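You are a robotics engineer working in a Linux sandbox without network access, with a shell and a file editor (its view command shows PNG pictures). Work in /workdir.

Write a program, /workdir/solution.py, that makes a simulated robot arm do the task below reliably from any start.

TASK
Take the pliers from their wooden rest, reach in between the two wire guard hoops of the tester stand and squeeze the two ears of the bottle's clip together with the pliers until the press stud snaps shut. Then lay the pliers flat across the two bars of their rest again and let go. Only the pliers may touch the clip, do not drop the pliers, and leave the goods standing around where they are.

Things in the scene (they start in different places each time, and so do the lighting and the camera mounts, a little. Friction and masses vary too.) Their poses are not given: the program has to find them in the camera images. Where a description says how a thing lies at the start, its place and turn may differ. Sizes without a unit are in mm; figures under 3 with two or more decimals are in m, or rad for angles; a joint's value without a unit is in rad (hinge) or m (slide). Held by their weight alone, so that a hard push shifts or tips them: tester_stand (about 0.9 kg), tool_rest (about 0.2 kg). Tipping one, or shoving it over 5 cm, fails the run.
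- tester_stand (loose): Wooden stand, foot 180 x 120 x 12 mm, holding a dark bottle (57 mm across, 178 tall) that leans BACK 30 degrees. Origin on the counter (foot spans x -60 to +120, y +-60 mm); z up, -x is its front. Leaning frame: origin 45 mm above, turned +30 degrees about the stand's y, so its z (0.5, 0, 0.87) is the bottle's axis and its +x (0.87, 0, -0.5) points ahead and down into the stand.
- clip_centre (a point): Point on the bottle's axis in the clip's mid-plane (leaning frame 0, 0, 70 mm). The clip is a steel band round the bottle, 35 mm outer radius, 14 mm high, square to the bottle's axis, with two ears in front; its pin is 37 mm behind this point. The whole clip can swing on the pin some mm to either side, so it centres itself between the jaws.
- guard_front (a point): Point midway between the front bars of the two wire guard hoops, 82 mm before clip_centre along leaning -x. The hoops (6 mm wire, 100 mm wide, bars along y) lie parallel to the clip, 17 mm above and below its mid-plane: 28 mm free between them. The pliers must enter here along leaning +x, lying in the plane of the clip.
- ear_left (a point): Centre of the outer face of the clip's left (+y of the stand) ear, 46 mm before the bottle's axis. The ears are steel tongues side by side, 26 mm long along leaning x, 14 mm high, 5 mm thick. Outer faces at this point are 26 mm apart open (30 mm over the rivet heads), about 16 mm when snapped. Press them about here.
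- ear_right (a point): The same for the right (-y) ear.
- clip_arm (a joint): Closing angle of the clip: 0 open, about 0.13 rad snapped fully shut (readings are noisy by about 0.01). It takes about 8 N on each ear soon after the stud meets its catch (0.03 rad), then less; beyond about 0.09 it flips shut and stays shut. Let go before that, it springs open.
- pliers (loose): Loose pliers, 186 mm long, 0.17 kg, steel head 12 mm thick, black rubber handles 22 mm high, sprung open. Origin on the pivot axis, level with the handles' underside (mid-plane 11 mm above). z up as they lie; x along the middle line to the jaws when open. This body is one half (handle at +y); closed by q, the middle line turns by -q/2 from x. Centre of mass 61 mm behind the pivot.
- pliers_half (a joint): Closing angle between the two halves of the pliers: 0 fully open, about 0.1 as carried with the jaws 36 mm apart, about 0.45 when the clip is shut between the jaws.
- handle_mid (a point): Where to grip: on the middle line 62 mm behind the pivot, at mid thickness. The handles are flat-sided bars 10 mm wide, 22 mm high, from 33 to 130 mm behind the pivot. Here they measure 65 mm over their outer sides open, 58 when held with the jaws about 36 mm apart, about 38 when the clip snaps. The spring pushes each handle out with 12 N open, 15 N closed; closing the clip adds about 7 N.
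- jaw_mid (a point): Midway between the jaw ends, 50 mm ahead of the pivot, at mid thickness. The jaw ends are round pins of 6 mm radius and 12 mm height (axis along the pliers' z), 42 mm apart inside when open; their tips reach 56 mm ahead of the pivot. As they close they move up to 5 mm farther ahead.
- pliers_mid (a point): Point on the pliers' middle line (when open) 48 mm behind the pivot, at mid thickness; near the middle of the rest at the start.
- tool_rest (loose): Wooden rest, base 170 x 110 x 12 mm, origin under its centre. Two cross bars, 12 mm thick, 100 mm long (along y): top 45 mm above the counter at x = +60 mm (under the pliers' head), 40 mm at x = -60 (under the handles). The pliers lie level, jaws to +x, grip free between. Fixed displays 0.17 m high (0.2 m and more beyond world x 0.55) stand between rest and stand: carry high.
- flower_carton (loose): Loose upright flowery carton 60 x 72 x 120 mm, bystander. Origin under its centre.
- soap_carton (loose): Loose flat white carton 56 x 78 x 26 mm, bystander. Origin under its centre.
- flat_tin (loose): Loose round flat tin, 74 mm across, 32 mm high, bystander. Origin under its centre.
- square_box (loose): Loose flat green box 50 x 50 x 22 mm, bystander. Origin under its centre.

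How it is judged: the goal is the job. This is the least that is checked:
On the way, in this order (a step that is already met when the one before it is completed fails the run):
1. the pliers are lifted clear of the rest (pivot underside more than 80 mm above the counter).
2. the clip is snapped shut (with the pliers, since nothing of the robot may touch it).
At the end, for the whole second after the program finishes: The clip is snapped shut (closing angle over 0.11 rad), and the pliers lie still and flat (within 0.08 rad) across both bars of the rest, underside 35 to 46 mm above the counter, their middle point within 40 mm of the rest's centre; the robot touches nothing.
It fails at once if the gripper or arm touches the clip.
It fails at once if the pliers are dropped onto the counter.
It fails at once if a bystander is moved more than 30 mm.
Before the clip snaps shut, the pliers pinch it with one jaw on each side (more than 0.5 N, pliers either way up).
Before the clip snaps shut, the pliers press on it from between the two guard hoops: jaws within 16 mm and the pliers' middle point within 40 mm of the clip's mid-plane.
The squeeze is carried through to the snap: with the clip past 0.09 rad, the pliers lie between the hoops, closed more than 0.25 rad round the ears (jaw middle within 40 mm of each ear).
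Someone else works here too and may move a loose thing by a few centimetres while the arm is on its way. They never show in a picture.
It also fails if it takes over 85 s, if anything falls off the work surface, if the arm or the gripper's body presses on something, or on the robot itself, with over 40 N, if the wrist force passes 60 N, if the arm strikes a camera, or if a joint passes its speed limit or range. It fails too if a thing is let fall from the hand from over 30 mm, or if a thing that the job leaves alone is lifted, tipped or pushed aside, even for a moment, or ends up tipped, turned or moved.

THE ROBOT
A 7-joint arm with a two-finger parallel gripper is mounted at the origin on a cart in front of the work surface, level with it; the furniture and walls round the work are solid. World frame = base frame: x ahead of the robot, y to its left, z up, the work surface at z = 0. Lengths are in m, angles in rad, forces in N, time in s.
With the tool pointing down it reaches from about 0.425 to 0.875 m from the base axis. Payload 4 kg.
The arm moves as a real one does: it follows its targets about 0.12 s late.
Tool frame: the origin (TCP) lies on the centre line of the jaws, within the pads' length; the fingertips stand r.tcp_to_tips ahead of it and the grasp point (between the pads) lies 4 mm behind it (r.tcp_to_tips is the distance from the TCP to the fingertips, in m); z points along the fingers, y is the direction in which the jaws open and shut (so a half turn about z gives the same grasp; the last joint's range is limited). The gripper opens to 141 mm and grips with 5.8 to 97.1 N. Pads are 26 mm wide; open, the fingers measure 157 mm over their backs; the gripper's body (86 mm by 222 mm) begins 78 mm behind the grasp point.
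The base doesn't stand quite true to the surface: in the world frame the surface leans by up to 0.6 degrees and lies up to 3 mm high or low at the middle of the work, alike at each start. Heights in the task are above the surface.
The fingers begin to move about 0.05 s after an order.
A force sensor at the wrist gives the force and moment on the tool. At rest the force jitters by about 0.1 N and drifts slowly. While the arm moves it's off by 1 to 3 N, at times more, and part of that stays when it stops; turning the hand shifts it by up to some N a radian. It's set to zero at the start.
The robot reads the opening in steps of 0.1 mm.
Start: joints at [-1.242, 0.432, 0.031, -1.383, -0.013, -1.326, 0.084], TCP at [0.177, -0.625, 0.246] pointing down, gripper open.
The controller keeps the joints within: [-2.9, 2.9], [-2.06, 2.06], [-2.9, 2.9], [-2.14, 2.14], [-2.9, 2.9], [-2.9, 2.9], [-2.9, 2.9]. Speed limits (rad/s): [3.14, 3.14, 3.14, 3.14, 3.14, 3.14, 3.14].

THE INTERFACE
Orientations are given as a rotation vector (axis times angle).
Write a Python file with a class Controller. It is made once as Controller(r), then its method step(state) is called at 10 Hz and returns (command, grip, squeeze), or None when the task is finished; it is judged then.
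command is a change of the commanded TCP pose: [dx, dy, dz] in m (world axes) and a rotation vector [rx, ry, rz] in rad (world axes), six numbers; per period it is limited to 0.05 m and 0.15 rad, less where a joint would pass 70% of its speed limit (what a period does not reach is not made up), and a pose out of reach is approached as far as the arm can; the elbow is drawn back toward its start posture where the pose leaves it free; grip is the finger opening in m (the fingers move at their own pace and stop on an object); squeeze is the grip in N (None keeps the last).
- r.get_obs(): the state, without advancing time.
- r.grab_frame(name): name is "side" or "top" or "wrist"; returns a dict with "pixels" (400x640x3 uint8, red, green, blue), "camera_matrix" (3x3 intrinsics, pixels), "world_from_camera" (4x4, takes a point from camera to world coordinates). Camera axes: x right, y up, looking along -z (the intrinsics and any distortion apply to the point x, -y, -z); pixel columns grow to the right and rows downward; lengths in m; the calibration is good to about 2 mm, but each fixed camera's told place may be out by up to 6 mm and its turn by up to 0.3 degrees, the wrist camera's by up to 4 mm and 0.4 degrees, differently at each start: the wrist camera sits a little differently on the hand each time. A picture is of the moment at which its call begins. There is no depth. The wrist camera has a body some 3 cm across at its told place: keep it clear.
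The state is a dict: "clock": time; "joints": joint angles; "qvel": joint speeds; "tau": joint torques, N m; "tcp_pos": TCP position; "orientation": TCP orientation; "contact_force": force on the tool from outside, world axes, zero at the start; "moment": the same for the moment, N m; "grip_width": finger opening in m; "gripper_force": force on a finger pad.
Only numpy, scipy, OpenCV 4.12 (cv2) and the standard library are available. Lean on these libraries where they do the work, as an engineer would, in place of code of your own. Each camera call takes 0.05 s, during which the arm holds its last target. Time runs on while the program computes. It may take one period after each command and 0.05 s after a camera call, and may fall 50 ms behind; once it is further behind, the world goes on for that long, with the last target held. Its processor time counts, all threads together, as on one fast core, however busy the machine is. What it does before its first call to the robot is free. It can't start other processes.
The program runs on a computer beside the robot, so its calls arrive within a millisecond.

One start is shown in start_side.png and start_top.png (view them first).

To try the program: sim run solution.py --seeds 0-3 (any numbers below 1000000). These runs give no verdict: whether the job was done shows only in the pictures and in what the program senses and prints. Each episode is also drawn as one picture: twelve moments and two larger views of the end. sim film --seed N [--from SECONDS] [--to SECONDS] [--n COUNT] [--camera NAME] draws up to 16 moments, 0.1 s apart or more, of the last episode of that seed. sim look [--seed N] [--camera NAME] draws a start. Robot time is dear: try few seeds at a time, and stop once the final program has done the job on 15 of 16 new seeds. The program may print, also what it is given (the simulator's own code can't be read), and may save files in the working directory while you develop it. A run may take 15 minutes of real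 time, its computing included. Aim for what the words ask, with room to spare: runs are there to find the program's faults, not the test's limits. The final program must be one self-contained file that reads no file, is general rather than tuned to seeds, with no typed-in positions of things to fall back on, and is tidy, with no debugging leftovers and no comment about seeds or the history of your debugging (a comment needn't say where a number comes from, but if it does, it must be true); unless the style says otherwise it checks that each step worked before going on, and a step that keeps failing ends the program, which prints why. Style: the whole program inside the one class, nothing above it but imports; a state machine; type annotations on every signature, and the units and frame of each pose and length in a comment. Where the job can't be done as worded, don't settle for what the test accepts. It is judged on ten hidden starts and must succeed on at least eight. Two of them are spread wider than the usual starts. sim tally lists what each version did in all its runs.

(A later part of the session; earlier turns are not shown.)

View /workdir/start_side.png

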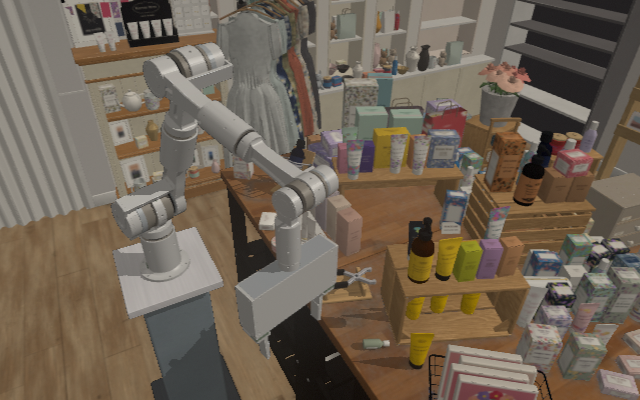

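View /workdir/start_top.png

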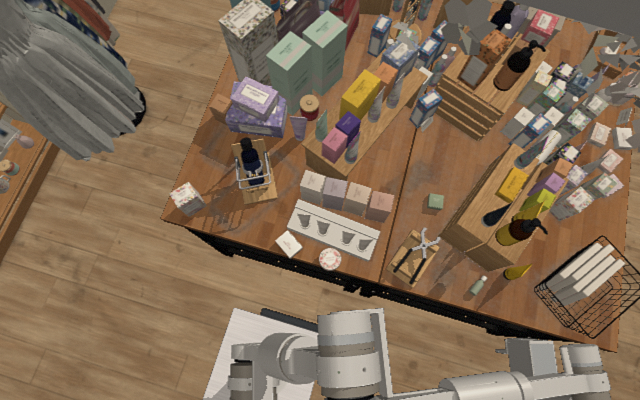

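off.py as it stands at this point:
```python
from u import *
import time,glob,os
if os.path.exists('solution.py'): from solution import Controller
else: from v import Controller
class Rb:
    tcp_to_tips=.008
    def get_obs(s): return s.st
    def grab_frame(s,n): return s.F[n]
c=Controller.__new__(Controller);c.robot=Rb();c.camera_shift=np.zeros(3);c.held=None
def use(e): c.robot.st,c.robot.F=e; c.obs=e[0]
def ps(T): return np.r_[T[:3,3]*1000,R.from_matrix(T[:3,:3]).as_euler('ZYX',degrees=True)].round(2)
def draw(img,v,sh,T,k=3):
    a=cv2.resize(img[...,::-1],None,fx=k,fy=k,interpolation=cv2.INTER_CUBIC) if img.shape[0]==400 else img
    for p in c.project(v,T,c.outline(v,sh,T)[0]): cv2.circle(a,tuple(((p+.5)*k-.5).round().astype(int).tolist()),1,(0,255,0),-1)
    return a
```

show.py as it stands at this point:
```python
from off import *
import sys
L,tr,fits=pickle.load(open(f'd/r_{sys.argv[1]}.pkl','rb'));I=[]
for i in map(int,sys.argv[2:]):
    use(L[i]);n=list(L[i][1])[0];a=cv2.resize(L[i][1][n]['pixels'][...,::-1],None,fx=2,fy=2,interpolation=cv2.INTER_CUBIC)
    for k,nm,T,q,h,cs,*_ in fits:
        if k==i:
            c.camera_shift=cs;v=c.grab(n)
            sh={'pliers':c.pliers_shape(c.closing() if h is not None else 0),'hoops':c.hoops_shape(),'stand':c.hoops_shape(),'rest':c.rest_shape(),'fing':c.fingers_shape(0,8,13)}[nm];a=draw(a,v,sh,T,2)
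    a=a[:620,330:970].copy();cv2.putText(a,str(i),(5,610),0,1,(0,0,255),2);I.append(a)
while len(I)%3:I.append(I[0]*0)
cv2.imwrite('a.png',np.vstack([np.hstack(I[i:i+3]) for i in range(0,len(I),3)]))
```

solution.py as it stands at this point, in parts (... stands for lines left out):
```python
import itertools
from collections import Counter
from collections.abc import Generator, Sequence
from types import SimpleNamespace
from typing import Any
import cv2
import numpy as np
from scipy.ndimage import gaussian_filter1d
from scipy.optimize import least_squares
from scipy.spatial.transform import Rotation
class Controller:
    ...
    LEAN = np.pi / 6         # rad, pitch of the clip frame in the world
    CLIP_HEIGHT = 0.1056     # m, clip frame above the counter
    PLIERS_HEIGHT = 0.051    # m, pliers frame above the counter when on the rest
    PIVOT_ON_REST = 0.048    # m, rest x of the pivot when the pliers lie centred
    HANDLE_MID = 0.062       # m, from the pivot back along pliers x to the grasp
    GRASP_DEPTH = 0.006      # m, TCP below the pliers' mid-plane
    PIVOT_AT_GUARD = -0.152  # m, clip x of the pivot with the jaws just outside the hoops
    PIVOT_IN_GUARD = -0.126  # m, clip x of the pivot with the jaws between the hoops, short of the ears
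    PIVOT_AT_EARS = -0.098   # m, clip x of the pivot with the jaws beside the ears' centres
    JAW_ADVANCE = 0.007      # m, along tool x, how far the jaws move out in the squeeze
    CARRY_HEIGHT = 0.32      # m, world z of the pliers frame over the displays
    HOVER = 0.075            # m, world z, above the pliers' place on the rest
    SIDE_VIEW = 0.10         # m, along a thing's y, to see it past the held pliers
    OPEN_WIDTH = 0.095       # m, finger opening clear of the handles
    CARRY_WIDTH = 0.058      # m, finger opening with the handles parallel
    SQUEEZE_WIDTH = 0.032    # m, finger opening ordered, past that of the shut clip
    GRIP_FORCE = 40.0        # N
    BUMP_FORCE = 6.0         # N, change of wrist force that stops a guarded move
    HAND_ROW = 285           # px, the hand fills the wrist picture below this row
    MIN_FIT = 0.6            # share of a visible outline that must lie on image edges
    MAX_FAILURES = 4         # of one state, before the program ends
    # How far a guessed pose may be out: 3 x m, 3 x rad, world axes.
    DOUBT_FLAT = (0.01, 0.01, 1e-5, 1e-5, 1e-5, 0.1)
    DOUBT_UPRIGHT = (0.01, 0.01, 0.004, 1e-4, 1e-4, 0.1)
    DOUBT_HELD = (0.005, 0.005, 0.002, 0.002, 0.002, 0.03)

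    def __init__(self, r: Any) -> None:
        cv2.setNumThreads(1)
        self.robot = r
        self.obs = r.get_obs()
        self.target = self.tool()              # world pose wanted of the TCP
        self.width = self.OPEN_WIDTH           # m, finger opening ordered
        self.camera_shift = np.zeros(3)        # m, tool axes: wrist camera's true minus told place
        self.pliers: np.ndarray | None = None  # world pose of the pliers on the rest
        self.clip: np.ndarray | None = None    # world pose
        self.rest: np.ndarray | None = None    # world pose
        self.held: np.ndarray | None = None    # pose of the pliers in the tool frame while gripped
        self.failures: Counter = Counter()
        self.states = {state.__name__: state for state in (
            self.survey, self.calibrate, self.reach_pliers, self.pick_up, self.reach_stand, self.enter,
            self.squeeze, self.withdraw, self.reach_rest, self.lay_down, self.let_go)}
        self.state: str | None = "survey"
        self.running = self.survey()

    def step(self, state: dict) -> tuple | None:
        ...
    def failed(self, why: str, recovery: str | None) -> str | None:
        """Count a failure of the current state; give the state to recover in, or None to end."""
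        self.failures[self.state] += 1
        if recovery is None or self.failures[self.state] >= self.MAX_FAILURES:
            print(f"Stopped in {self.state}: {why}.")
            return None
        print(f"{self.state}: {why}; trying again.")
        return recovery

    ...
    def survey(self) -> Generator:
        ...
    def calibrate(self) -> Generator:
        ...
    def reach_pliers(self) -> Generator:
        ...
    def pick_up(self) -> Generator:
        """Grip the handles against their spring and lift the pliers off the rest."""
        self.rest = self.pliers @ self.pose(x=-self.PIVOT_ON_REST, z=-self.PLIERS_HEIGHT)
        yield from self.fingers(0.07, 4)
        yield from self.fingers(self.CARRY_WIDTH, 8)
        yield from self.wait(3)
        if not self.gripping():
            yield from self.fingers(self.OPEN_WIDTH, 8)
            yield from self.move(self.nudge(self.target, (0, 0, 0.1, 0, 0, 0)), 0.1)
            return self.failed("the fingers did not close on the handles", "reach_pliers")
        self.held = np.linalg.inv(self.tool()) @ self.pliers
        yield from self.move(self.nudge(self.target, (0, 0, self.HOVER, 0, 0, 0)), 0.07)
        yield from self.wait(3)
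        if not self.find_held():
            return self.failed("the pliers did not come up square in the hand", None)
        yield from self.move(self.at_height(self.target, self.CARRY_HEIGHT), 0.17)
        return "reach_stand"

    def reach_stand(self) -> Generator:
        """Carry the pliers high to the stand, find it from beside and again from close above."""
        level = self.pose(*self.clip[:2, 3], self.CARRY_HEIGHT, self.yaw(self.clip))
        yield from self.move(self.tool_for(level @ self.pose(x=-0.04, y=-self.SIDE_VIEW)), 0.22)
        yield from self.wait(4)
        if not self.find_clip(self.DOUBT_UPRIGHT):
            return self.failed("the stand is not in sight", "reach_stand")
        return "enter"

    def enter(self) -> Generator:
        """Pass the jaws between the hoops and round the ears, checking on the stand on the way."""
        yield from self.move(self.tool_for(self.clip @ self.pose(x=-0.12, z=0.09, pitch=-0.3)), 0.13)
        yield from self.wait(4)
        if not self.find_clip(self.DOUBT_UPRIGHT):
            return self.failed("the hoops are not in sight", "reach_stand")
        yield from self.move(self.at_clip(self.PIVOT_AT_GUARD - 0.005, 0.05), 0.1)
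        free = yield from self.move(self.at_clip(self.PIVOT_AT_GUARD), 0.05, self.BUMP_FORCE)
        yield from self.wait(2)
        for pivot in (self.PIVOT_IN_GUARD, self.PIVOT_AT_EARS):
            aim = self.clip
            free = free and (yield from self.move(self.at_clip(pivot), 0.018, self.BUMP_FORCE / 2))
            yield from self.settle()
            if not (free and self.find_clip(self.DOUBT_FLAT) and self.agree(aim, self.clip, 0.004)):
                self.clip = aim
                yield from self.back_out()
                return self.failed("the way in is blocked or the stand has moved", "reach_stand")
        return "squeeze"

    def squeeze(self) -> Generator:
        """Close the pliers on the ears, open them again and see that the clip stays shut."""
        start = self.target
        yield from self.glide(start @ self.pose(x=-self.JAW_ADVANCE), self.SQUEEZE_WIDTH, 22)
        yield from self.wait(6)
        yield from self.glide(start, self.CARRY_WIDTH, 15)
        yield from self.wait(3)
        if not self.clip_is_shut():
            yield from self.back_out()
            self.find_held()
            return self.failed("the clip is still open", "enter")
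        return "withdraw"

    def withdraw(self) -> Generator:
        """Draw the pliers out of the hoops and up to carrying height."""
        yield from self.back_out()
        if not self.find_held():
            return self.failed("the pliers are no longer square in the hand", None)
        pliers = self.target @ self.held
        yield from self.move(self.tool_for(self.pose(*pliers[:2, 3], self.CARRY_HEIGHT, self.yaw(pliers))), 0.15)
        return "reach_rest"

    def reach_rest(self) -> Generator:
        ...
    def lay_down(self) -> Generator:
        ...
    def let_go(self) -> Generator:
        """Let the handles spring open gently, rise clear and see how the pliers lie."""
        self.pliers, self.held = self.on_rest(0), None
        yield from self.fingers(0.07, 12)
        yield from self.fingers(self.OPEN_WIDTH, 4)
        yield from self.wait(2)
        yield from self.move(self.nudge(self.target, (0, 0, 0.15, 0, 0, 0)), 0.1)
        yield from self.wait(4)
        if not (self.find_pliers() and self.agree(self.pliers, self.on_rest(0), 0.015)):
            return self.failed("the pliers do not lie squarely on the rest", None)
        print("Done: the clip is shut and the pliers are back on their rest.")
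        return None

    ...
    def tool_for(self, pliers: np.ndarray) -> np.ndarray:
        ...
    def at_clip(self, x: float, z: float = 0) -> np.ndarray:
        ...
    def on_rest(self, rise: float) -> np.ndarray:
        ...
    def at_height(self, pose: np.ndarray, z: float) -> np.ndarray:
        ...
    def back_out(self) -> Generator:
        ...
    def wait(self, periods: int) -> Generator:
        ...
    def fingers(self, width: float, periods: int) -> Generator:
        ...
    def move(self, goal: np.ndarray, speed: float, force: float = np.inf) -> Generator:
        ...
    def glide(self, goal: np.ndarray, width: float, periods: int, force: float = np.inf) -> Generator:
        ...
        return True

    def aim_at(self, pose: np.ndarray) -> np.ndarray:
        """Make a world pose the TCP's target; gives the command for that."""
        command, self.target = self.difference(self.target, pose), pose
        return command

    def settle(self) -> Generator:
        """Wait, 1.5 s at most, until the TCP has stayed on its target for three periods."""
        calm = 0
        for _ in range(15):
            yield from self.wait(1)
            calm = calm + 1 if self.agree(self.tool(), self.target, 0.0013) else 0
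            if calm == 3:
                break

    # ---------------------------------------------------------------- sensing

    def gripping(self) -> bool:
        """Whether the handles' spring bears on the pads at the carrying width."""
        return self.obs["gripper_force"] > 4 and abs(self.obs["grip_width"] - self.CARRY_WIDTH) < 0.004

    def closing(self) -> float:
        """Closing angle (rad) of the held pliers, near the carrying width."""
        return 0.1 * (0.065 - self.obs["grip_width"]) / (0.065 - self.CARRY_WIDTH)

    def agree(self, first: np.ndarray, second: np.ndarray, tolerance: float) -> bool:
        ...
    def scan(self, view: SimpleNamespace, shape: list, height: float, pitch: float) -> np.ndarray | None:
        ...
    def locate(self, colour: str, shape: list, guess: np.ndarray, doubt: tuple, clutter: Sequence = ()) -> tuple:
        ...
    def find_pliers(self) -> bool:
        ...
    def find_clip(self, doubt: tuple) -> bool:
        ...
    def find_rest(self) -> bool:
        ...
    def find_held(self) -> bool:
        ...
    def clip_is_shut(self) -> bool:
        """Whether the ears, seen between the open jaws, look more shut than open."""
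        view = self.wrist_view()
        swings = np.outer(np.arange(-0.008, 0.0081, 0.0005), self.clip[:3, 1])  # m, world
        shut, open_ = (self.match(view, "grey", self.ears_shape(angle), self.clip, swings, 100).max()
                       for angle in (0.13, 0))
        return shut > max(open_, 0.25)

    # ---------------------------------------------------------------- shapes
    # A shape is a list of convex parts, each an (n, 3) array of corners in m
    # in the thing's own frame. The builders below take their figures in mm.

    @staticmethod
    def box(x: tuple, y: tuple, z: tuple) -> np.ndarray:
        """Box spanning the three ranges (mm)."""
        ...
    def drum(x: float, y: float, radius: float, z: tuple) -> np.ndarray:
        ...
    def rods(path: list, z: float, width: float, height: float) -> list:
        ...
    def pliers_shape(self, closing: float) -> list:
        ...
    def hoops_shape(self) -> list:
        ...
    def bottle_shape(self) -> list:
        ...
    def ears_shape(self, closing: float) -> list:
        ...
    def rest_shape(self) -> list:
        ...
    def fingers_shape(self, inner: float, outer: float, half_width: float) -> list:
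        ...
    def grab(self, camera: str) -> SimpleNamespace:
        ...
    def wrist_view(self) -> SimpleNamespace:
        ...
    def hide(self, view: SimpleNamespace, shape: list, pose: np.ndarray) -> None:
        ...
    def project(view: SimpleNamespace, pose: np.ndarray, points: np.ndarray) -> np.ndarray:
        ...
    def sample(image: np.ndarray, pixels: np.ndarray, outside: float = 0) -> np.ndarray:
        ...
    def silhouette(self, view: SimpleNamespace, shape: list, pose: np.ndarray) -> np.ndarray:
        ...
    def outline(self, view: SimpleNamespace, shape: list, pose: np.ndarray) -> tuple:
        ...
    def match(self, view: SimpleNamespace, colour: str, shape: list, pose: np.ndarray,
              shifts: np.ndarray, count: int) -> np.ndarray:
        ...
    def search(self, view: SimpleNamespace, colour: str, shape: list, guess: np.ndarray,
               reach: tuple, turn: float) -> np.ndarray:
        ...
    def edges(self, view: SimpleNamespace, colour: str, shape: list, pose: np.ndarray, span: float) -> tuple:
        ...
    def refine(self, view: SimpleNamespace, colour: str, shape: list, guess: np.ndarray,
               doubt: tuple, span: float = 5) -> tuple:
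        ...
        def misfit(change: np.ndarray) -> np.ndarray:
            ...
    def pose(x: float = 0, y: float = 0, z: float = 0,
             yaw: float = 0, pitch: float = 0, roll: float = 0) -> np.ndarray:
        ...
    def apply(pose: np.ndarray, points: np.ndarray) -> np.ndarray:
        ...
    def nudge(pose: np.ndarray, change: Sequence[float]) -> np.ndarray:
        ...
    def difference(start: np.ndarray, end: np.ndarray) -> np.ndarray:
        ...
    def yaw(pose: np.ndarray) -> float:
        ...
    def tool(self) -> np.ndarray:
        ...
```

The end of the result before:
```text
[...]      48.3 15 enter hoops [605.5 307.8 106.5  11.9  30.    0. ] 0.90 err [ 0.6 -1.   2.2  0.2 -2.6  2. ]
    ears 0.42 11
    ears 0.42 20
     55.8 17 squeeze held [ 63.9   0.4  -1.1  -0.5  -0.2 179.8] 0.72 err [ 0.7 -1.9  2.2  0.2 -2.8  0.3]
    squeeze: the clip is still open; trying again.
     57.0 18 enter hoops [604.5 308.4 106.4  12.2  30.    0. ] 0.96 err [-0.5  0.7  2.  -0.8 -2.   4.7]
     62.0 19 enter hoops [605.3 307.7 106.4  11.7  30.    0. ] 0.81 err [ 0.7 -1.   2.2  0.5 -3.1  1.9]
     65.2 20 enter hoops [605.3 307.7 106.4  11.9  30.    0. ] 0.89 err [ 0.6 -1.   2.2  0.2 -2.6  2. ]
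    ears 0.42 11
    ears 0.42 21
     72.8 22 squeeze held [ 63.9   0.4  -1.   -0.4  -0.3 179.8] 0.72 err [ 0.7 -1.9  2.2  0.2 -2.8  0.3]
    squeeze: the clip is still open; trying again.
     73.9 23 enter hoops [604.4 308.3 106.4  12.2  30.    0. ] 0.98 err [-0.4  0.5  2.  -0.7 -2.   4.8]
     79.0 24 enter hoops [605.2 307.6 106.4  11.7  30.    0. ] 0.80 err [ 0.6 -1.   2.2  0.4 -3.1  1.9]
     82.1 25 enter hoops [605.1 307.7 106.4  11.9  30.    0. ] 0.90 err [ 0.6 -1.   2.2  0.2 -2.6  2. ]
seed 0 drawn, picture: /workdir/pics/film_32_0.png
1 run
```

```bash
cd /workdir; sim film --seed 0 --from 31.5 --to 36.5 --n 6 --camera wrist; python3 -c "
from off import *
L,tr,f=pickle.load(open('d/r_89456635.pkl','rb'))
c.camera_shift=f[-1][5]
for i in (5,6,9,18):
 use(L[i]);v=c.wrist_view()
 for q in ((-.005,0,.005,.01) if i==5 else (.1,.11,.115,.12,.125)):
  sh=c.pliers_shape(q);T,s=c.refine(v,'grey',sh,v.tool@f[-1][4],(.01,.01,.01,.03,.03,.03),8)
  p,n,px,_=c.edges(v,'grey',sh,T,3);r=((px-c.project(v,T,p))*n).sum(1)
  print(i,q,ps(np.linalg.inv(v.tool)@T),s,np.abs(r).mean())
"; ls -t pics | head -1
```

```text
picture: /workdir/pics/part_0_0.png
5 -0.005 [  62.03    0.75   -5.24    0.05   -0.78 -177.22] 0.95822454308094 0.46419098136827575
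5 0 [  62.03    0.71   -5.65    0.05   -0.99 -177.99] 0.9764397905759162 0.4325396824759704
5 0.005 [  62.01    0.67   -6.24    0.06   -1.27 -178.45] 0.9659685863874345 0.4188829786582893
5 0.01 [  62.      0.64   -6.73    0.07   -1.56 -178.64] 0.961038961038961 0.4399736147036621
6 0.1 [  64.76    0.57   -4.27    0.4     0.91 -174.15] 0.8983050847457628 0.6656976743217782
6 0.11 [  64.79    0.47   -4.83    0.36    0.91 -176.53] 0.9460227272727273 0.5543478260039975
6 0.115 [  64.82    0.41   -5.13    0.34    0.87 -177.54] 0.9542857142857143 0.504322766494509
6 0.12 [  64.79    0.37   -5.51    0.34    0.81 -178.47] 0.9576271186440678 0.43659942356593645
6 0.125 [  64.76    0.33   -5.81    0.35    0.78 -178.99] 0.9659090909090909 0.41546242768093966
9 0.1 [ 65.55   0.73  -6.12  -0.13  -2.98 179.79] 0.7549857549857549 0.5715579709240478
9 0.11 [ 65.36   0.59  -6.51   0.04  -2.32 179.68] 0.7658959537572254 0.47161172153180725
9 0.115 [ 65.23   0.52  -6.57   0.12  -1.82 179.68] 0.7739130434782608 0.4243542434701696
9 0.12 [ 65.11   0.44  -6.64   0.19  -1.16 179.6 ] 0.760806916426513 0.4120879120190692
9 0.125 [ 64.99   0.37  -7.05   0.24  -1.12 179.42] 0.7672413793103449 0.4349816849179767
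18 0.1 [ 65.58   0.76  -6.37  -0.17  -3.34 179.58] 0.7578347578347578 0.561371841065528
18 0.11 [ 65.35   0.61  -6.46   0.01  -2.27 179.71] 0.7787356321839081 0.4872727271931199
18 0.115 [ 65.23   0.53  -6.62   0.1   -1.86 179.55] 0.7681159420289855 0.4593862815153397
18 0.12 [ 65.11   0.45  -6.7    0.18  -1.17 179.77] 0.7768115942028986 0.4281818181162768
18 0.125 [ 64.96   0.36  -6.53   0.29  -0.18 179.82] 0.7736389684813754 0.3961397058061875
part_0_0.png
```

View /workdir/pics/part_0_0.png

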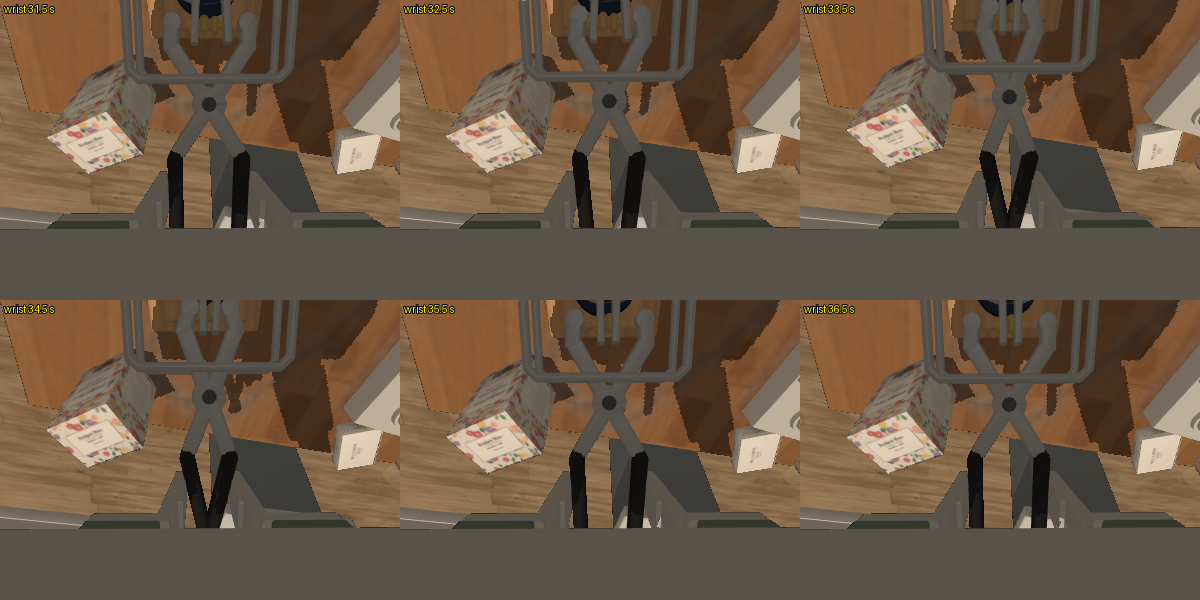

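```bash
cd /workdir; python3 - <<'E'
s=open('solution.py').read()
def rep(a,b):
    global s
    assert s.count(a)==1,a
    s=s.replace(a,b)
def between(a,b,t):
    global s
    i=s.index(a);j=s.index(b,i);s=s[:i]+t+s[j:]
between("    def settle(","    # ---------------------------------------------------------------- sensing",'''    def settle(self) -> Generator:
        """Wait, 1 s at most, for the TCP to stand still; then take out any small offset from its target."""
        calm = 0
        for _ in range(10):
            before = self.tool()
            yield from self.wait(1)
            calm = calm + 1 if self.agree(before, self.tool(), 0.0003) else 0
            if calm == 3:
                offset = self.difference(self.tool(), self.target)
                if 0.0012 < np.linalg.norm(offset[:3]) < 0.008:
                    yield offset
                    yield from self.wait(3)
                return

''')
rep('0.1 * (0.065 - self.obs["grip_width"]) / (0.065 - self.CARRY_WIDTH)','(self.HANDLE_SPAN - self.obs["grip_width"]) / self.HANDLE_MID')
rep('    CARRY_WIDTH =','    HANDLE_SPAN = 0.066      # m, finger opening at which the pads meet the open handles\n    CARRY_WIDTH =')
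between("        shut, open_ =","    # ---------------------------------------------------------------- shapes",'''        shut, open_ = (np.min([self.match(view, "grey", [ear], self.clip, swings, 40)
                               for ear in self.ears_shape(angle)], axis=0).max() for angle in (0.13, 0))
        return shut > max(open_, 0.15)

''')
rep('"""Whether the ears, seen','"""Whether both ears, seen')
between("        if not self.clip_is_shut():","        if not self.find_held():\n            return self.failed(\"the pliers are no longer",'''        self.snapped = self.clip_is_shut()
        yield from self.back_out()
        if not self.snapped:
            self.find_held()
            return self.failed("the clip is still open", "enter") or "leave_stand"
        return "leave_stand"

    def leave_stand(self) -> Generator:
        """Level the pliers and raise them to carrying height."""
''')
rep('''        if not self.find_held():
            return self.failed("the pliers are no longer square in the hand", None)''','''        if not self.gripping():
            return self.failed("the pliers are no longer in the hand", None)''')
rep("self.withdraw,","self.leave_stand,")
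for w in ("the stand is not in sight","the hoops are not in sight","the way in is blocked or the stand has moved"):
    rep(f'"{w}", "reach_stand")',f'"{w}", "reach_stand") or "leave_stand"')
rep('''        print("Done: the clip is shut and the pliers are back on their rest.")''','''        print("The pliers are back on their rest;", "the clip is shut." if self.snapped else "the clip is NOT shut.")''')
rep('give the state to recover in, or None to end."""','give the state to recover in, or None to give up."""')
rep('Stopped in','Giving up in')
rep("MAX_FAILURES = 4         # of one state, before the program ends","MAX_FAILURES = 3         # of one state, before giving up")
open('solution.py','w').write(s)
d=open('dbg.txt').read()
d=d.replace("if len(sh)==2: print('ears %.2f'%m.max(),m.argmax())","""if len(sh)==1:
            s.e=getattr(s,'e',[])+[m]
            if len(s.e)==4: print('ears shut %.2f open %.2f'%(np.minimum(*s.e[:2]).max(),np.minimum(*s.e[2:]).max()));s.e=[]""").replace("o=super().step(st)","o=super().step(st) if st['clock']<83 else None")
open('dbg.txt','w').write(d)
E
cat solution.py dbg.txt > dev.py; sim run dev.py --seeds 0-2
```

```text
seed 0: ran (50.94 s, 3.29 s of it while the program computed)
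  peaks (forces smoothed over 0.04 s; joint_speed as a share of its limit): {'wrist_N': 3.42, 'joint_speed': 0.18}
  printed:
      0.1 0 survey pliers [ 550.9 -337.7   51.   -13.2   -0.    -0. ] 0.98 err [-0. -0.  0. -0.  0.  0.]
      0.1 0 survey stand [611.4 306.7 105.6  11.1  30.   -0. ] 0.91 err [-0. -0.  0. -0.  0.  0.]
      3.7 1 calibrate fing [-1.3  0.5 -0.8 -0.  -0.   0. ] 0.97 err [-0. -0.  0. -0.  0.  0.]
      6.6 2 reach_pliers pliers [ 545.8 -333.5   56.7  -12.8    0.    -0. ] 0.99 err [-1.  -2.1  2.4 -2.3 -3.6 -3.9]
      8.8 3 reach_pliers pliers [ 546.  -334.4   56.6  -12.8    0.    -0. ] 0.99 err [-1.4 -4.1  2.1 -2.8 -2.5 -4.1]
     11.4 4 reach_pliers pliers [ 546.4 -335.7   55.8  -12.9    0.     0. ] 0.99 err [-0.  -0.9  1.9 -1.6 -1.7  1.5]
     13.2 5 reach_pliers pliers [ 546.5 -336.1   55.4  -12.9    0.     0. ] 0.96 err [ 0.   0.  -0.   0.1  0.1  0.1]
     16.2 6 pick_up held [  64.7    0.1   -5.8    0.1    0.1 -180. ] 0.97 err [ 0.   0.1 -0.1  0.3  0.2 -0.1]
     20.2 7 reach_stand hoops [603.9 308.2 106.8  12.1  30.   -0. ] 0.98 err [ 0.9 -2.3  0.1 -1.4 -0.7 -3.7]
     21.7 8 enter hoops [604.9 308.1 106.8  12.   30.    0. ] 0.98 err [ 1.2 -1.7  0.3  0.1 -0.6 -3.9]
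     26.2 9 enter hoops [605.6 308.3 106.8  12.1  30.    0. ] 0.75 err [ 0.2 -0.1  0.1 -0.1 -0.2  0.1]
     28.3 10 enter hoops [605.7 307.8 106.5  11.9  30.    0. ] 0.89 err [ 0.2 -0.1  0.1  0.  -0.1 -0. ]
    ears shut 0.39 open 0.21
     39.6 12 reach_rest rest [ 498.6 -330.9    4.4   -8.2    0.     0. ] 0.94 err [ 1.3  0.2 -1.   0.7  1.2  1. ]
     42.2 13 lay_down held [  64.7    0.1   -5.7    0.1    0.1 -179.9] 0.97 err [ 0.4  0.2 -0.3  1.  -0.2 -0.2]
     42.3 14 lay_down rest [ 497.  -334.6    4.4   -9.7    0.     0. ] 0.60 err [ 0.3  0.1 -0.6  1.   0.2 -0.2]
     44.1 15 lay_down rest [ 497.4 -334.3    4.4   -8.3    0.     0. ] 0.57 err [ 0.  -0.  -0.5  0.4  0.7 -0. ]
    lay_down: the rest has moved or the pliers did not come down on its bars; trying again.
     45.3 16 lay_down held [  64.7    0.1   -5.7    0.1    0.2 -179.9] 0.97 err [ 0.1 -0.  -0.2  0.2  0.2 -0. ]
     45.3 17 lay_down rest [ 499.2 -334.7    4.4   -9.3    0.     0. ] 0.61 err [ 0.1 -0.  -0.2  0.2  0.1 -0. ]
     47.3 18 lay_down rest [ 496.1 -334.3    4.4  -10.5    0.     0. ] 0.43 err [ 0.3  0.1 -0.   0.5 -0.4  0.1]
    lay_down: the rest has moved or the pliers did not come down on its bars; trying again.
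     48.4 19 lay_down held [  64.7    0.1   -5.7    0.2    0.2 -179.9] 0.96 err [-0.   0.1 -0.3  0.3  0.4 -0.1]
     48.5 20 lay_down rest [ 500.4 -334.9    4.4   -9.7    0.     0. ] 0.52 err [-0.   0.  -0.3  0.4  0.4 -0.1]
    Giving up in lay_down: the rest or the held pliers are not in sight.
    id 89456635 minwidth 0.032535
seed 1: ran (56.85 s, 3.65 s of it while the program computed)
  peaks (forces smoothed over 0.04 s; joint_speed as a share of its limit): {'wrist_N': 4.38, 'joint_speed': 0.19}
  printed:
      0.1 0 survey pliers [ 508.2 -385.6   51.   -18.5   -0.    -0. ] 0.97 err [-0. -0.  0. -0.  0. -0.]
      0.1 0 survey stand [581.8 359.1 105.6  11.2  30.    0. ] 0.89 err [-0. -0.  0. -0.  0. -0.]
      4.1 1 calibrate fing [-0.8 -3.2 -0.4  0.  -0.  -0. ] 0.95 err [-0.  -0.   0.  -0.1  0.   0. ]
      6.8 2 reach_pliers pliers [ 510.1 -390.6   56.2  -18.     0.     0. ] 0.87 err [-2.9 -1.6  2.4 -1.9 -1.1 -5.3]
      9.0 3 reach_pliers pliers [ 510.4 -391.3   56.4  -18.     0.    -0. ] 0.79 err [-1.4 -3.3  2.1 -2.2 -2.2 -3.4]
     11.4 4 reach_pliers pliers [ 510.8 -392.2   56.   -18.     0.     0. ] 0.90 err [-0.1 -0.8  1.8 -1.6 -1.4  1.5]
     13.3 5 reach_pliers pliers [ 510.9 -392.5   55.3  -18.     0.    -0. ] 0.91 err [ 0.1 -0.1  0.  -0.  -0.1  0.1]
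     16.2 6 pick_up held [ 64.6  -0.   -5.    0.    0.2 180. ] 0.96 err [ 0.   0.1 -0.2  0.4  0.1 -0.1]
     20.7 7 reach_stand hoops [584.7 353.  105.6  11.6  30.   -0. ] 0.99 err [ 1.4 -3.5  0.1 -2.2 -1.  -6.2]
     22.1 8 enter hoops [585.5 353.3 106.   11.6  30.   -0. ] 0.99 err [ 2.1 -3.2  0.3 -1.1 -1.4 -7. ]
     26.1 9 enter hoops [586.2 353.6 106.   11.6  30.   -0. ] 0.76 err [ 0.5 -0.6  0.  -1.  -1.   0.3]
     28.1 10 enter hoops [586.2 353.5 106.   11.6  30.   -0. ] 0.92 err [ 0.2 -0.2  0.1 -0.1 -0.2 -0.2]
    ears shut 0.55 open 0.06
     40.0 12 reach_rest rest [ 468.  -366.8    4.3  -17.9    0.    -0. ] 0.96 err [ 1.6 -0.  -1.   0.5  1.3  1.1]
     42.4 13 lay_down held [ 64.5   0.   -5.1   0.    0.2 180. ] 0.94 err [ 0.3  0.1 -0.6  1.   0.2 -0.2]
     42.5 14 lay_down rest [ 467.1 -369.6    4.3  -19.     0.    -0. ] 0.58 err [ 0.2  0.1 -0.8  1.1  0.7 -0. ]
    lay_down: the rest or the held pliers are not in sight; trying again.
     44.8 15 reach_rest rest [ 468.1 -366.7    4.3  -18.     0.    -0. ] 0.93 err [-0.1 -0.6  0.2 -0.2  0.  -1.4]
     47.4 16 lay_down held [ 64.6   0.   -5.    0.    0.3 180. ] 0.95 err [ 0.2 -0.3  0.2  0.2 -0.9 -0.2]
     47.4 17 lay_down rest [ 468.  -369.5    4.3  -19.2    0.    -0. ] 0.52 err [ 0.3 -0.1  0.1  0.4 -0.9  0.1]
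    lay_down: the rest or the held pliers are not in sight; trying again.
     49.8 18 reach_rest rest [ 468.1 -366.7    4.3  -18.1    0.    -0. ] 0.93 err [ 0.7  0.3  0.4 -0.7 -0.6  0.9]
     51.2 19 lay_down held [ 64.6   0.   -5.1   0.1   0.3 180. ] 0.91 err [ 1.1  0.1 -3.   2.3  0.6  0.6]
     51.2 20 lay_down rest [ 468.2 -368.7    4.3  -18.1    0.    -0. ] 1.00 err [ 1.2  0.4 -2.6  2.   0.6  1.3]
     54.7 21 lay_down rest [ 467.3 -368.5    4.3  -18.2    0.    -0. ] 0.58 err [-0.1 -0.5  0.2 -0.4 -0.2 -0.7]
    Giving up in lay_down: the rest has moved or the pliers did not come down on its bars.
    id 86754873 minwidth 0.032535
seed 2: ran (54.72 s, 3.37 s of it while the program computed)
  peaks (forces smoothed over 0.04 s; joint_speed as a share of its limit): {'wrist_N': 16.9, 'joint_speed': 0.55}
  printed:
      0.1 0 survey pliers [ 555.4 -390.5   51.   -11.9    0.    -0. ] 0.98 err [-0. -0.  0. -0.  0. -0.]
      0.1 0 survey stand [596.8 291.2 105.6  38.7  30.    0. ] 0.93 err [-0. -0.  0. -0.  0. -0.]
      3.8 1 calibrate fing [-1.9  0.3  0.6  0.   0.  -0. ] 0.95 err [-0. -0.  0. -0.  0. -0.]
      6.7 2 reach_pliers pliers [ 545.9 -389.5   54.6  -11.8    0.    -0. ] 1.00 err [-1.3 -2.3  2.2 -1.7 -3.  -5. ]
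      8.9 3 reach_pliers pliers [ 546.1 -389.9   55.8  -11.9    0.    -0. ] 0.99 err [-1.8 -4.   2.1 -2.4 -2.2 -4.1]
     11.7 4 reach_pliers pliers [ 546.5 -390.    55.9  -11.9    0.     0. ] 0.97 err [ 0.8 -0.5  0.7 -0.8 -1.1 -0.3]
     13.1 5 reach_pliers pliers [ 546.6 -390.1   55.3  -11.9    0.     0. ] 0.97 err [ 0.8 -0.5  0.7 -0.9 -1.3 -0. ]
     16.1 6 pick_up held [  63.7   -0.2   -5.     0.1   -0.1 -180. ] 0.97 err [ 0.7 -0.5  0.5 -0.8 -1.1 -0.1]
     20.2 7 reach_stand hoops [589.7 287.5 105.7  39.   30.   -0. ] 0.99 err [ 1.5 -3.5  0.8 -1.  -2.  -4.3]
     21.7 8 enter hoops [589.6 287.6 106.4  38.8  30.   -0. ] 0.97 err [ 0.6 -3.6 -0.3 -2.2  0.4 -4. ]
     26.0 9 enter hoops [589.8 288.3 106.4  39.   30.   -0. ] 0.75 err [ 0.1  0.1  0.1  0.1 -0.   0.1]
     28.6 10 enter hoops [589.9 288.3 106.3  38.9  30.   -0. ] 0.89 err [-0.1  0.1 -0.   0.   0.2  0.2]
    ears shut 0.36 open 0.11
     39.7 12 reach_rest rest [ 496.1 -369.4    4.3  -12.1    0.     0. ] 0.93 err [ 1.2  0.1 -1.3  0.9  1.8  0.8]
     42.2 13 lay_down held [  64.5    1.7   -5.1    1.8    0.  -179.9] 0.97 err [ 0.1  0.1 -0.6  1.   0.5  0. ]
     42.3 14 lay_down rest [ 495.4 -371.8    4.3  -12.5    0.     0. ] 0.53 err [ 0.   0.1 -0.9  1.1  1.   0. ]
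    lay_down: the rest or the held pliers are not in sight; trying again.
     44.6 15 reach_rest rest [ 496.  -369.3    4.3  -12.2    0.     0. ] 0.95 err [-0.5 -0.5 -0.   0.1  1.  -1.1]
     47.2 16 lay_down held [  64.5    1.7   -5.1    1.8    0.1 -179.9] 0.97 err [-0.6 -0.9  0.3 -0.2 -0.3 -1.4]
     47.2 17 lay_down rest [ 495.6 -372.2    4.3  -12.3    0.     0. ] 0.56 err [-0.5 -0.6  0.2  0.  -0.3 -0.9]
    lay_down: the rest or the held pliers are not in sight; trying again.
     49.6 18 reach_rest rest [ 495.9 -369.2    4.3  -12.2    0.     0. ] 0.92 err [ 0.1  0.5  0.3 -0.   0.6  1. ]
     52.1 19 lay_down held [  64.5    1.7   -5.     1.8    0.1 -179.9] 0.97 err [ 0.2 -0.   0.3 -0.2 -0.4  0.5]
     52.2 20 lay_down rest [ 495.4 -372.     4.3  -12.5    0.     0. ] 0.52 err [ 0.2 -0.   0.2 -0.1 -0.4  0.5]
    Giving up in lay_down: the rest or the held pliers are not in sight.
    id 90054225 minwidth 0.032535
seed 0 drawn, picture: /workdir/pics/film_35_0.png
seed 1 drawn, picture: /workdir/pics/film_35_1.png
seed 2 drawn, picture: /workdir/pics/film_35_2.png
3 run
```

```bash
cd /workdir; python3 show.py 89456635 9 10 11 12 14 15; cat > tr.py <<'E'
from off import *
import sys
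L,tr,f=pickle.load(open(f'd/r_{sys.argv[1]}.pkl','rb'))
for st,s,T,w in tr:
  c.obs=st
  if float(sys.argv[2])<st['clock']<float(sys.argv[3]):print('%.1f'%st['clock'],s,(T[:3,3]*1e3).round(),(c.difference(T,c.tool())*1e3).round(1)[:3],st['contact_force'].round(1),'%.1f %.1f %.1f'%(w*1e3,st['grip_width']*1e3,st['gripper_force']),'%.2f'%np.abs(st['qvel']).max())
E
python3 tr.py 90054225 28 36.5
```

View /workdir/a.png

```text
28.1 enter [479. 198. 183.] [-0.2  0.7 -0.1] [-0.2  0.2 -1.6] 58.0 58.3 11.8 0.01
28.2 enter [479. 198. 183.] [-0.3  1.  -0.1] [-0.1  0.5 -1.8] 58.0 58.3 11.8 0.01
28.3 enter [479. 198. 183.] [-0.2  0.6 -0.1] [-0.3  0.4 -1.7] 58.0 58.3 11.8 0.01
28.4 enter [479. 198. 183.] [-0.1  0.3 -0. ] [ 0.1 -0.1 -1.6] 58.0 58.3 11.8 0.01
28.5 enter [479. 198. 183.] [-0.1  0.2 -0. ] [-0.2  0.  -1.9] 58.0 58.3 11.8 0.01
28.6 enter [479. 198. 183.] [-0.1  0.1 -0. ] [-0.2  0.  -1.7] 58.0 58.3 11.8 0.01
28.7 squeeze [479. 198. 183.] [-0.  0. -0.] [ 0.1  0.  -1.8] 57.9 58.2 11.8 0.00
28.8 squeeze [479. 198. 183.] [ 0.   0.1 -0. ] [ 0.   0.3 -1.8] 57.5 57.9 11.9 0.00
28.9 squeeze [479. 198. 183.] [ 0.1  0.1 -0.1] [-0.2  0.1 -1.6] 56.8 57.4 11.9 0.00
29.0 squeeze [479. 198. 183.] [ 0.2  0.2 -0.2] [-0.3  0.3 -1.7] 55.9 56.6 12.1 0.01
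29.1 squeeze [479. 198. 183.] [ 0.4  0.3 -0.3] [ 0.1  0.2 -1.7] 54.8 55.5 12.7 0.01
29.2 squeeze [478. 198. 183.] [ 0.6  0.4 -0.5] [ 0.1  0.  -1.6] 53.5 54.4 13.7 0.00
29.3 squeeze [478. 198. 184.] [ 0.9  0.6 -0.7] [-0.3  0.  -1.9] 52.0 52.9 14.1 0.06
29.4 squeeze [478. 197. 184.] [ 1.   0.9 -0.9] [-0.7  0.4 -1.4] 50.4 51.4 14.4 0.00
29.5 squeeze [477. 197. 184.] [ 1.   0.9 -1.2] [-0.5  0.5 -1.5] 48.7 49.7 14.5 0.02
29.6 squeeze [477. 197. 184.] [ 0.7  0.7 -1.4] [-0.2  0.6 -1.9] 46.9 47.9 14.6 0.02
29.7 squeeze [477. 196. 185.] [ 0.4  0.6 -1. ] [-0.8  0.8 -1.8] 45.0 46.2 15.2 0.02
29.8 squeeze [476. 196. 185.] [ 0.2  0.5 -0.6] [-0.9  0.5 -1.6] 43.1 44.3 15.5 0.02
29.9 squeeze [476. 196. 185.] [ 0.1  0.7 -0.4] [-0.2  0.8 -3. ] 41.3 42.5 23.9 0.01
30.0 squeeze [476. 196. 185.] [-0.   1.1 -0.3] [-0.   0.8 -2.8] 39.6 41.0 29.3 0.02
30.1 squeeze [475. 195. 185.] [-0.5  1.4 -0.1] [-0.8  0.3 -2. ] 38.0 39.1 19.5 0.01
30.2 squeeze [475. 195. 186.] [-0.8  1.7 -0. ] [-1.   0.6 -1.8] 36.5 37.5 16.4 0.01
30.3 squeeze [475. 195. 186.] [-0.9  2.1  0. ] [-0.4  0.6 -2. ] 35.2 36.0 15.3 0.01
30.4 squeeze [475. 195. 186.] [-1.   2.3  0. ] [-0.8  1.2 -1.9] 34.1 35.0 17.2 0.01
30.5 squeeze [475. 195. 186.] [-0.5  1.7 -0. ] [-0.   1.4 -2.2] 33.2 34.0 20.1 0.01
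30.6 squeeze [474. 195. 186.] [-0.4  1.4 -0.1] [-0.6  2.2 -2.6] 32.5 33.3 22.3 0.01
30.7 squeeze [474. 195. 186.] [-0.5  1.3 -0.2] [-0.9  2.4 -2.3] 32.1 32.8 23.6 0.00
30.8 squeeze [474. 195. 186.] [-0.4  0.9 -0.1] [-0.5  2.2 -2.1] 32.0 32.7 24.1 0.01
30.9 squeeze [474. 195. 186.] [-0.3  0.5 -0.1] [-0.6  2.3 -2.4] 32.0 32.5 24.1 0.00
31.0 squeeze [474. 195. 186.] [-0.3  0.3 -0. ] [-0.5  2.3 -2.3] 32.0 32.5 24.2 0.00
31.1 squeeze [474. 195. 186.] [-0.3  0.2 -0. ] [-0.5  2.3 -2.3] 32.0 32.5 24.2 0.00
31.2 squeeze [474. 195. 186.] [-0.2  0.1 -0. ] [-0.9  2.5 -2.4] 32.0 32.5 24.1 0.00
31.3 squeeze [474. 195. 186.] [-0.2  0.   0. ] [-0.6  2.2 -2.4] 32.0 32.5 24.1 0.00
31.4 squeeze [474. 195. 186.] [-0.2 -0.1  0. ] [-0.8  2.5 -2.3] 32.0 32.5 24.1 0.00
31.5 squeeze [474. 195. 186.] [-0.2 -0.2  0. ] [-0.5  2.2 -2.3] 32.3 32.8 23.5 0.00
31.6 squeeze [475. 195. 186.] [-0.2 -0.4  0.1] [-0.3  2.3 -2.5] 33.1 33.3 21.6 0.01
31.7 squeeze [475. 195. 186.] [-0.3 -0.7  0.3] [-0.1  2.  -2.4] 34.5 34.4 17.3 0.01
31.8 squeeze [475. 195. 186.] [-0.6 -1.3  0.6] [-0.3  0.8 -1.7] 36.3 35.9 15.2 0.01
31.9 squeeze [476. 196. 185.] [-0.8 -2.   1. ] [-0.2  0.4 -1.9] 38.5 37.9 14.8 0.00
32.0 squeeze [476. 196. 185.] [-1.  -2.4  1.4] [-0.8  0.5 -1.8] 41.0 40.2 14.7 0.02
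32.1 squeeze [477. 196. 185.] [-0.3 -2.7  1.7] [-0.6  0.3 -2.1] 43.6 42.8 14.6 0.02
32.2 squeeze [477. 197. 184.] [ 0.2 -3.1  1.3] [-0.2  0.5 -1.7] 46.4 45.5 14.4 0.02
32.3 squeeze [477. 197. 184.] [ 0.7 -3.7  0.9] [-0.2  0.7 -1.9] 49.0 48.2 14.3 0.02
32.4 squeeze [478. 197. 184.] [ 0.8 -3.7  0.6] [-0.2  0.1 -1.6] 51.5 50.8 14.1 0.03
32.5 squeeze [478. 198. 183.] [ 0.5 -2.2  0.4] [-0.4  0.4 -1.6] 53.7 53.1 13.9 0.02
32.6 squeeze [479. 198. 183.] [ 0.2 -1.3  0.2] [-0.4  0.1 -1.7] 55.5 55.1 13.1 0.01
32.7 squeeze [479. 198. 183.] [ 0.2 -0.6  0.1] [-0.4  0.4 -1.8] 56.9 56.6 12.0 0.01
32.8 squeeze [479. 198. 183.] [ 0.  -0.3  0.1] [-0.3  0.2 -1.8] 57.7 57.6 11.9 0.01
32.9 squeeze [479. 198. 183.] [ 0.  -0.1  0. ] [-0.6  0.3 -1.6] 58.0 58.2 11.8 0.00
33.0 squeeze [479. 198. 183.] [ 0.1 -0.2  0. ] [-0.4  0.2 -1.6] 58.0 58.3 11.8 0.00
33.1 squeeze [479. 198. 183.] [ 0.1 -0.2  0. ] [-0.4  0.4 -1.8] 58.0 58.3 11.8 0.00
33.2 squeeze [479. 198. 183.] [ 0.1 -0.1  0. ] [-0.5  0.4 -1.7] 58.0 58.3 11.8 0.00
33.4 squeeze [479. 198. 183.] [ 0.4  0.1 -0.2] [-0.3  0.3 -1.8] 58.0 58.3 11.8 0.00
33.5 squeeze [478. 197. 184.] [ 1.3  0.8 -0.8] [-0.2  0.2 -1.6] 58.0 58.3 11.8 0.00
33.6 squeeze [477. 196. 185.] [ 2.6  2.1 -1.9] [-0.2  0.4 -1.5] 58.0 58.3 11.8 0.01
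33.7 squeeze [475. 195. 186.] [ 2.7  3.  -3.1] [-0.3  0.5 -1.9] 58.0 58.3 11.8 0.06
33.8 squeeze [472. 193. 188.] [ 2.7  3.5 -3.2] [-0.3  0.5 -1.7] 58.0 58.3 11.8 0.07
33.9 squeeze [469. 190. 190.] [ 2.8  3.2 -2.8] [-0.6  0.4 -1.9] 58.0 58.3 11.8 0.08
34.0 squeeze [466. 188. 192.] [ 3.   2.9 -2.6] [ 0.2 -0.3 -2.2] 58.0 58.3 11.8 0.09
34.1 squeeze [463. 185. 195.] [ 3.1  2.8 -2.4] [ 0.2  0.6 -1.1] 58.0 58.3 11.8 0.09
34.2 squeeze [459. 182. 197.] [ 3.3  2.9 -2.4] [-0.4  0.3 -1.6] 58.0 58.3 11.8 0.10
34.3 squeeze [456. 179. 200.] [ 3.5  3.  -2.5] [ 0.7  0.2 -1.8] 58.0 58.3 11.8 0.10
34.4 squeeze [452. 177. 203.] [ 3.6  3.  -2.6] [-0.6  0.8 -1.3] 58.0 58.3 11.8 0.10
34.5 squeeze [449. 174. 205.] [ 3.5  2.9 -2.5] [-0.   0.3 -2. ] 58.0 58.3 11.8 0.09
34.6 squeeze [446. 171. 207.] [ 3.3  2.7 -2.4] [-0.4  1.  -1.9] 58.0 58.3 11.8 0.09
34.7 squeeze [443. 169. 210.] [ 3.1  2.5 -2.2] [-0.1  0.5 -2.1] 58.0 58.3 11.8 0.08
34.8 squeeze [441. 167. 211.] [ 2.7  2.2 -1.9] [-0.2  0.2 -1.8] 58.0 58.3 11.8 0.07
34.9 squeeze [439. 166. 213.] [ 2.3  1.9 -1.6] [-0.2  0.  -1.5] 58.0 58.3 11.8 0.06
35.0 squeeze [437. 164. 214.] [ 1.9  1.5 -1.3] [-0.6  0.5 -1.8] 58.0 58.3 11.8 0.04
35.1 squeeze [436. 164. 215.] [ 1.3  1.  -0.9] [-0.4  0.3 -2. ] 58.0 58.3 11.8 0.03
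35.2 squeeze [436. 163. 215.] [ 0.8  0.5 -0.5] [-0.4  0.5 -2. ] 58.0 58.3 11.8 0.02
35.3 squeeze [437. 164. 217.] [-0.4 -0.4 -2.3] [ 0.3  0.4 -1.5] 58.0 58.3 11.8 0.00
35.4 squeeze [440. 166. 223.] [-3.9 -3.  -6.6] [-1.3 -0.  -3. ] 58.0 58.3 11.8 0.12
35.5 squeeze [444. 170. 232.] [-5.1 -4.5 -8.9] [-0.9  0.6 -2.8] 58.0 58.3 11.8 0.21
35.6 squeeze [448. 173. 241.] [-5.3 -4.3 -9.2] [-0.9  0.7 -2.7] 58.0 58.3 11.8 0.27
35.7 squeeze [452. 176. 250.] [-4.9 -3.2 -7.8] [-0.1  0.6 -1.5] 58.0 58.3 11.8 0.27
35.8 squeeze [454. 178. 256.] [-3.7 -1.9 -5.9] [-0.1  0.5 -1.7] 58.0 58.3 11.8 0.22
35.9 squeeze [455. 179. 258.] [-1.8 -0.7 -2.6] [ 0.4  0.9 -1.3] 58.0 58.3 11.8 0.12
36.0 squeeze [455. 179. 258.] [-0.5  0.  -0.3] [-0.1  0.4 -1.5] 58.0 58.3 11.8 0.04
36.1 squeeze [455. 179. 258.] [-0.3  0.  -0. ] [-0.7  0.4 -1.6] 58.0 58.3 11.8 0.01
36.2 leave_stand [455. 179. 259.] [-0.1  0.  -1.1] [-0.3  0.5 -1.8] 58.0 58.3 11.8 0.00
36.3 leave_stand [455. 179. 263.] [ 1.   0.7 -4.4] [-0.2  0.9 -2.9] 58.0 58.3 11.8 0.16
36.4 leave_stand [455. 179. 268.] [ 1.3  1.6 -6.6] [ 0.2  1.4 -2.6] 58.0 58.3 11.8 0.30
36.5 leave_stand [454. 178. 275.] [ 1.2  1.4 -7.7] [-0.1 -0.1 -2.6] 58.0 58.3 11.8 0.41
```

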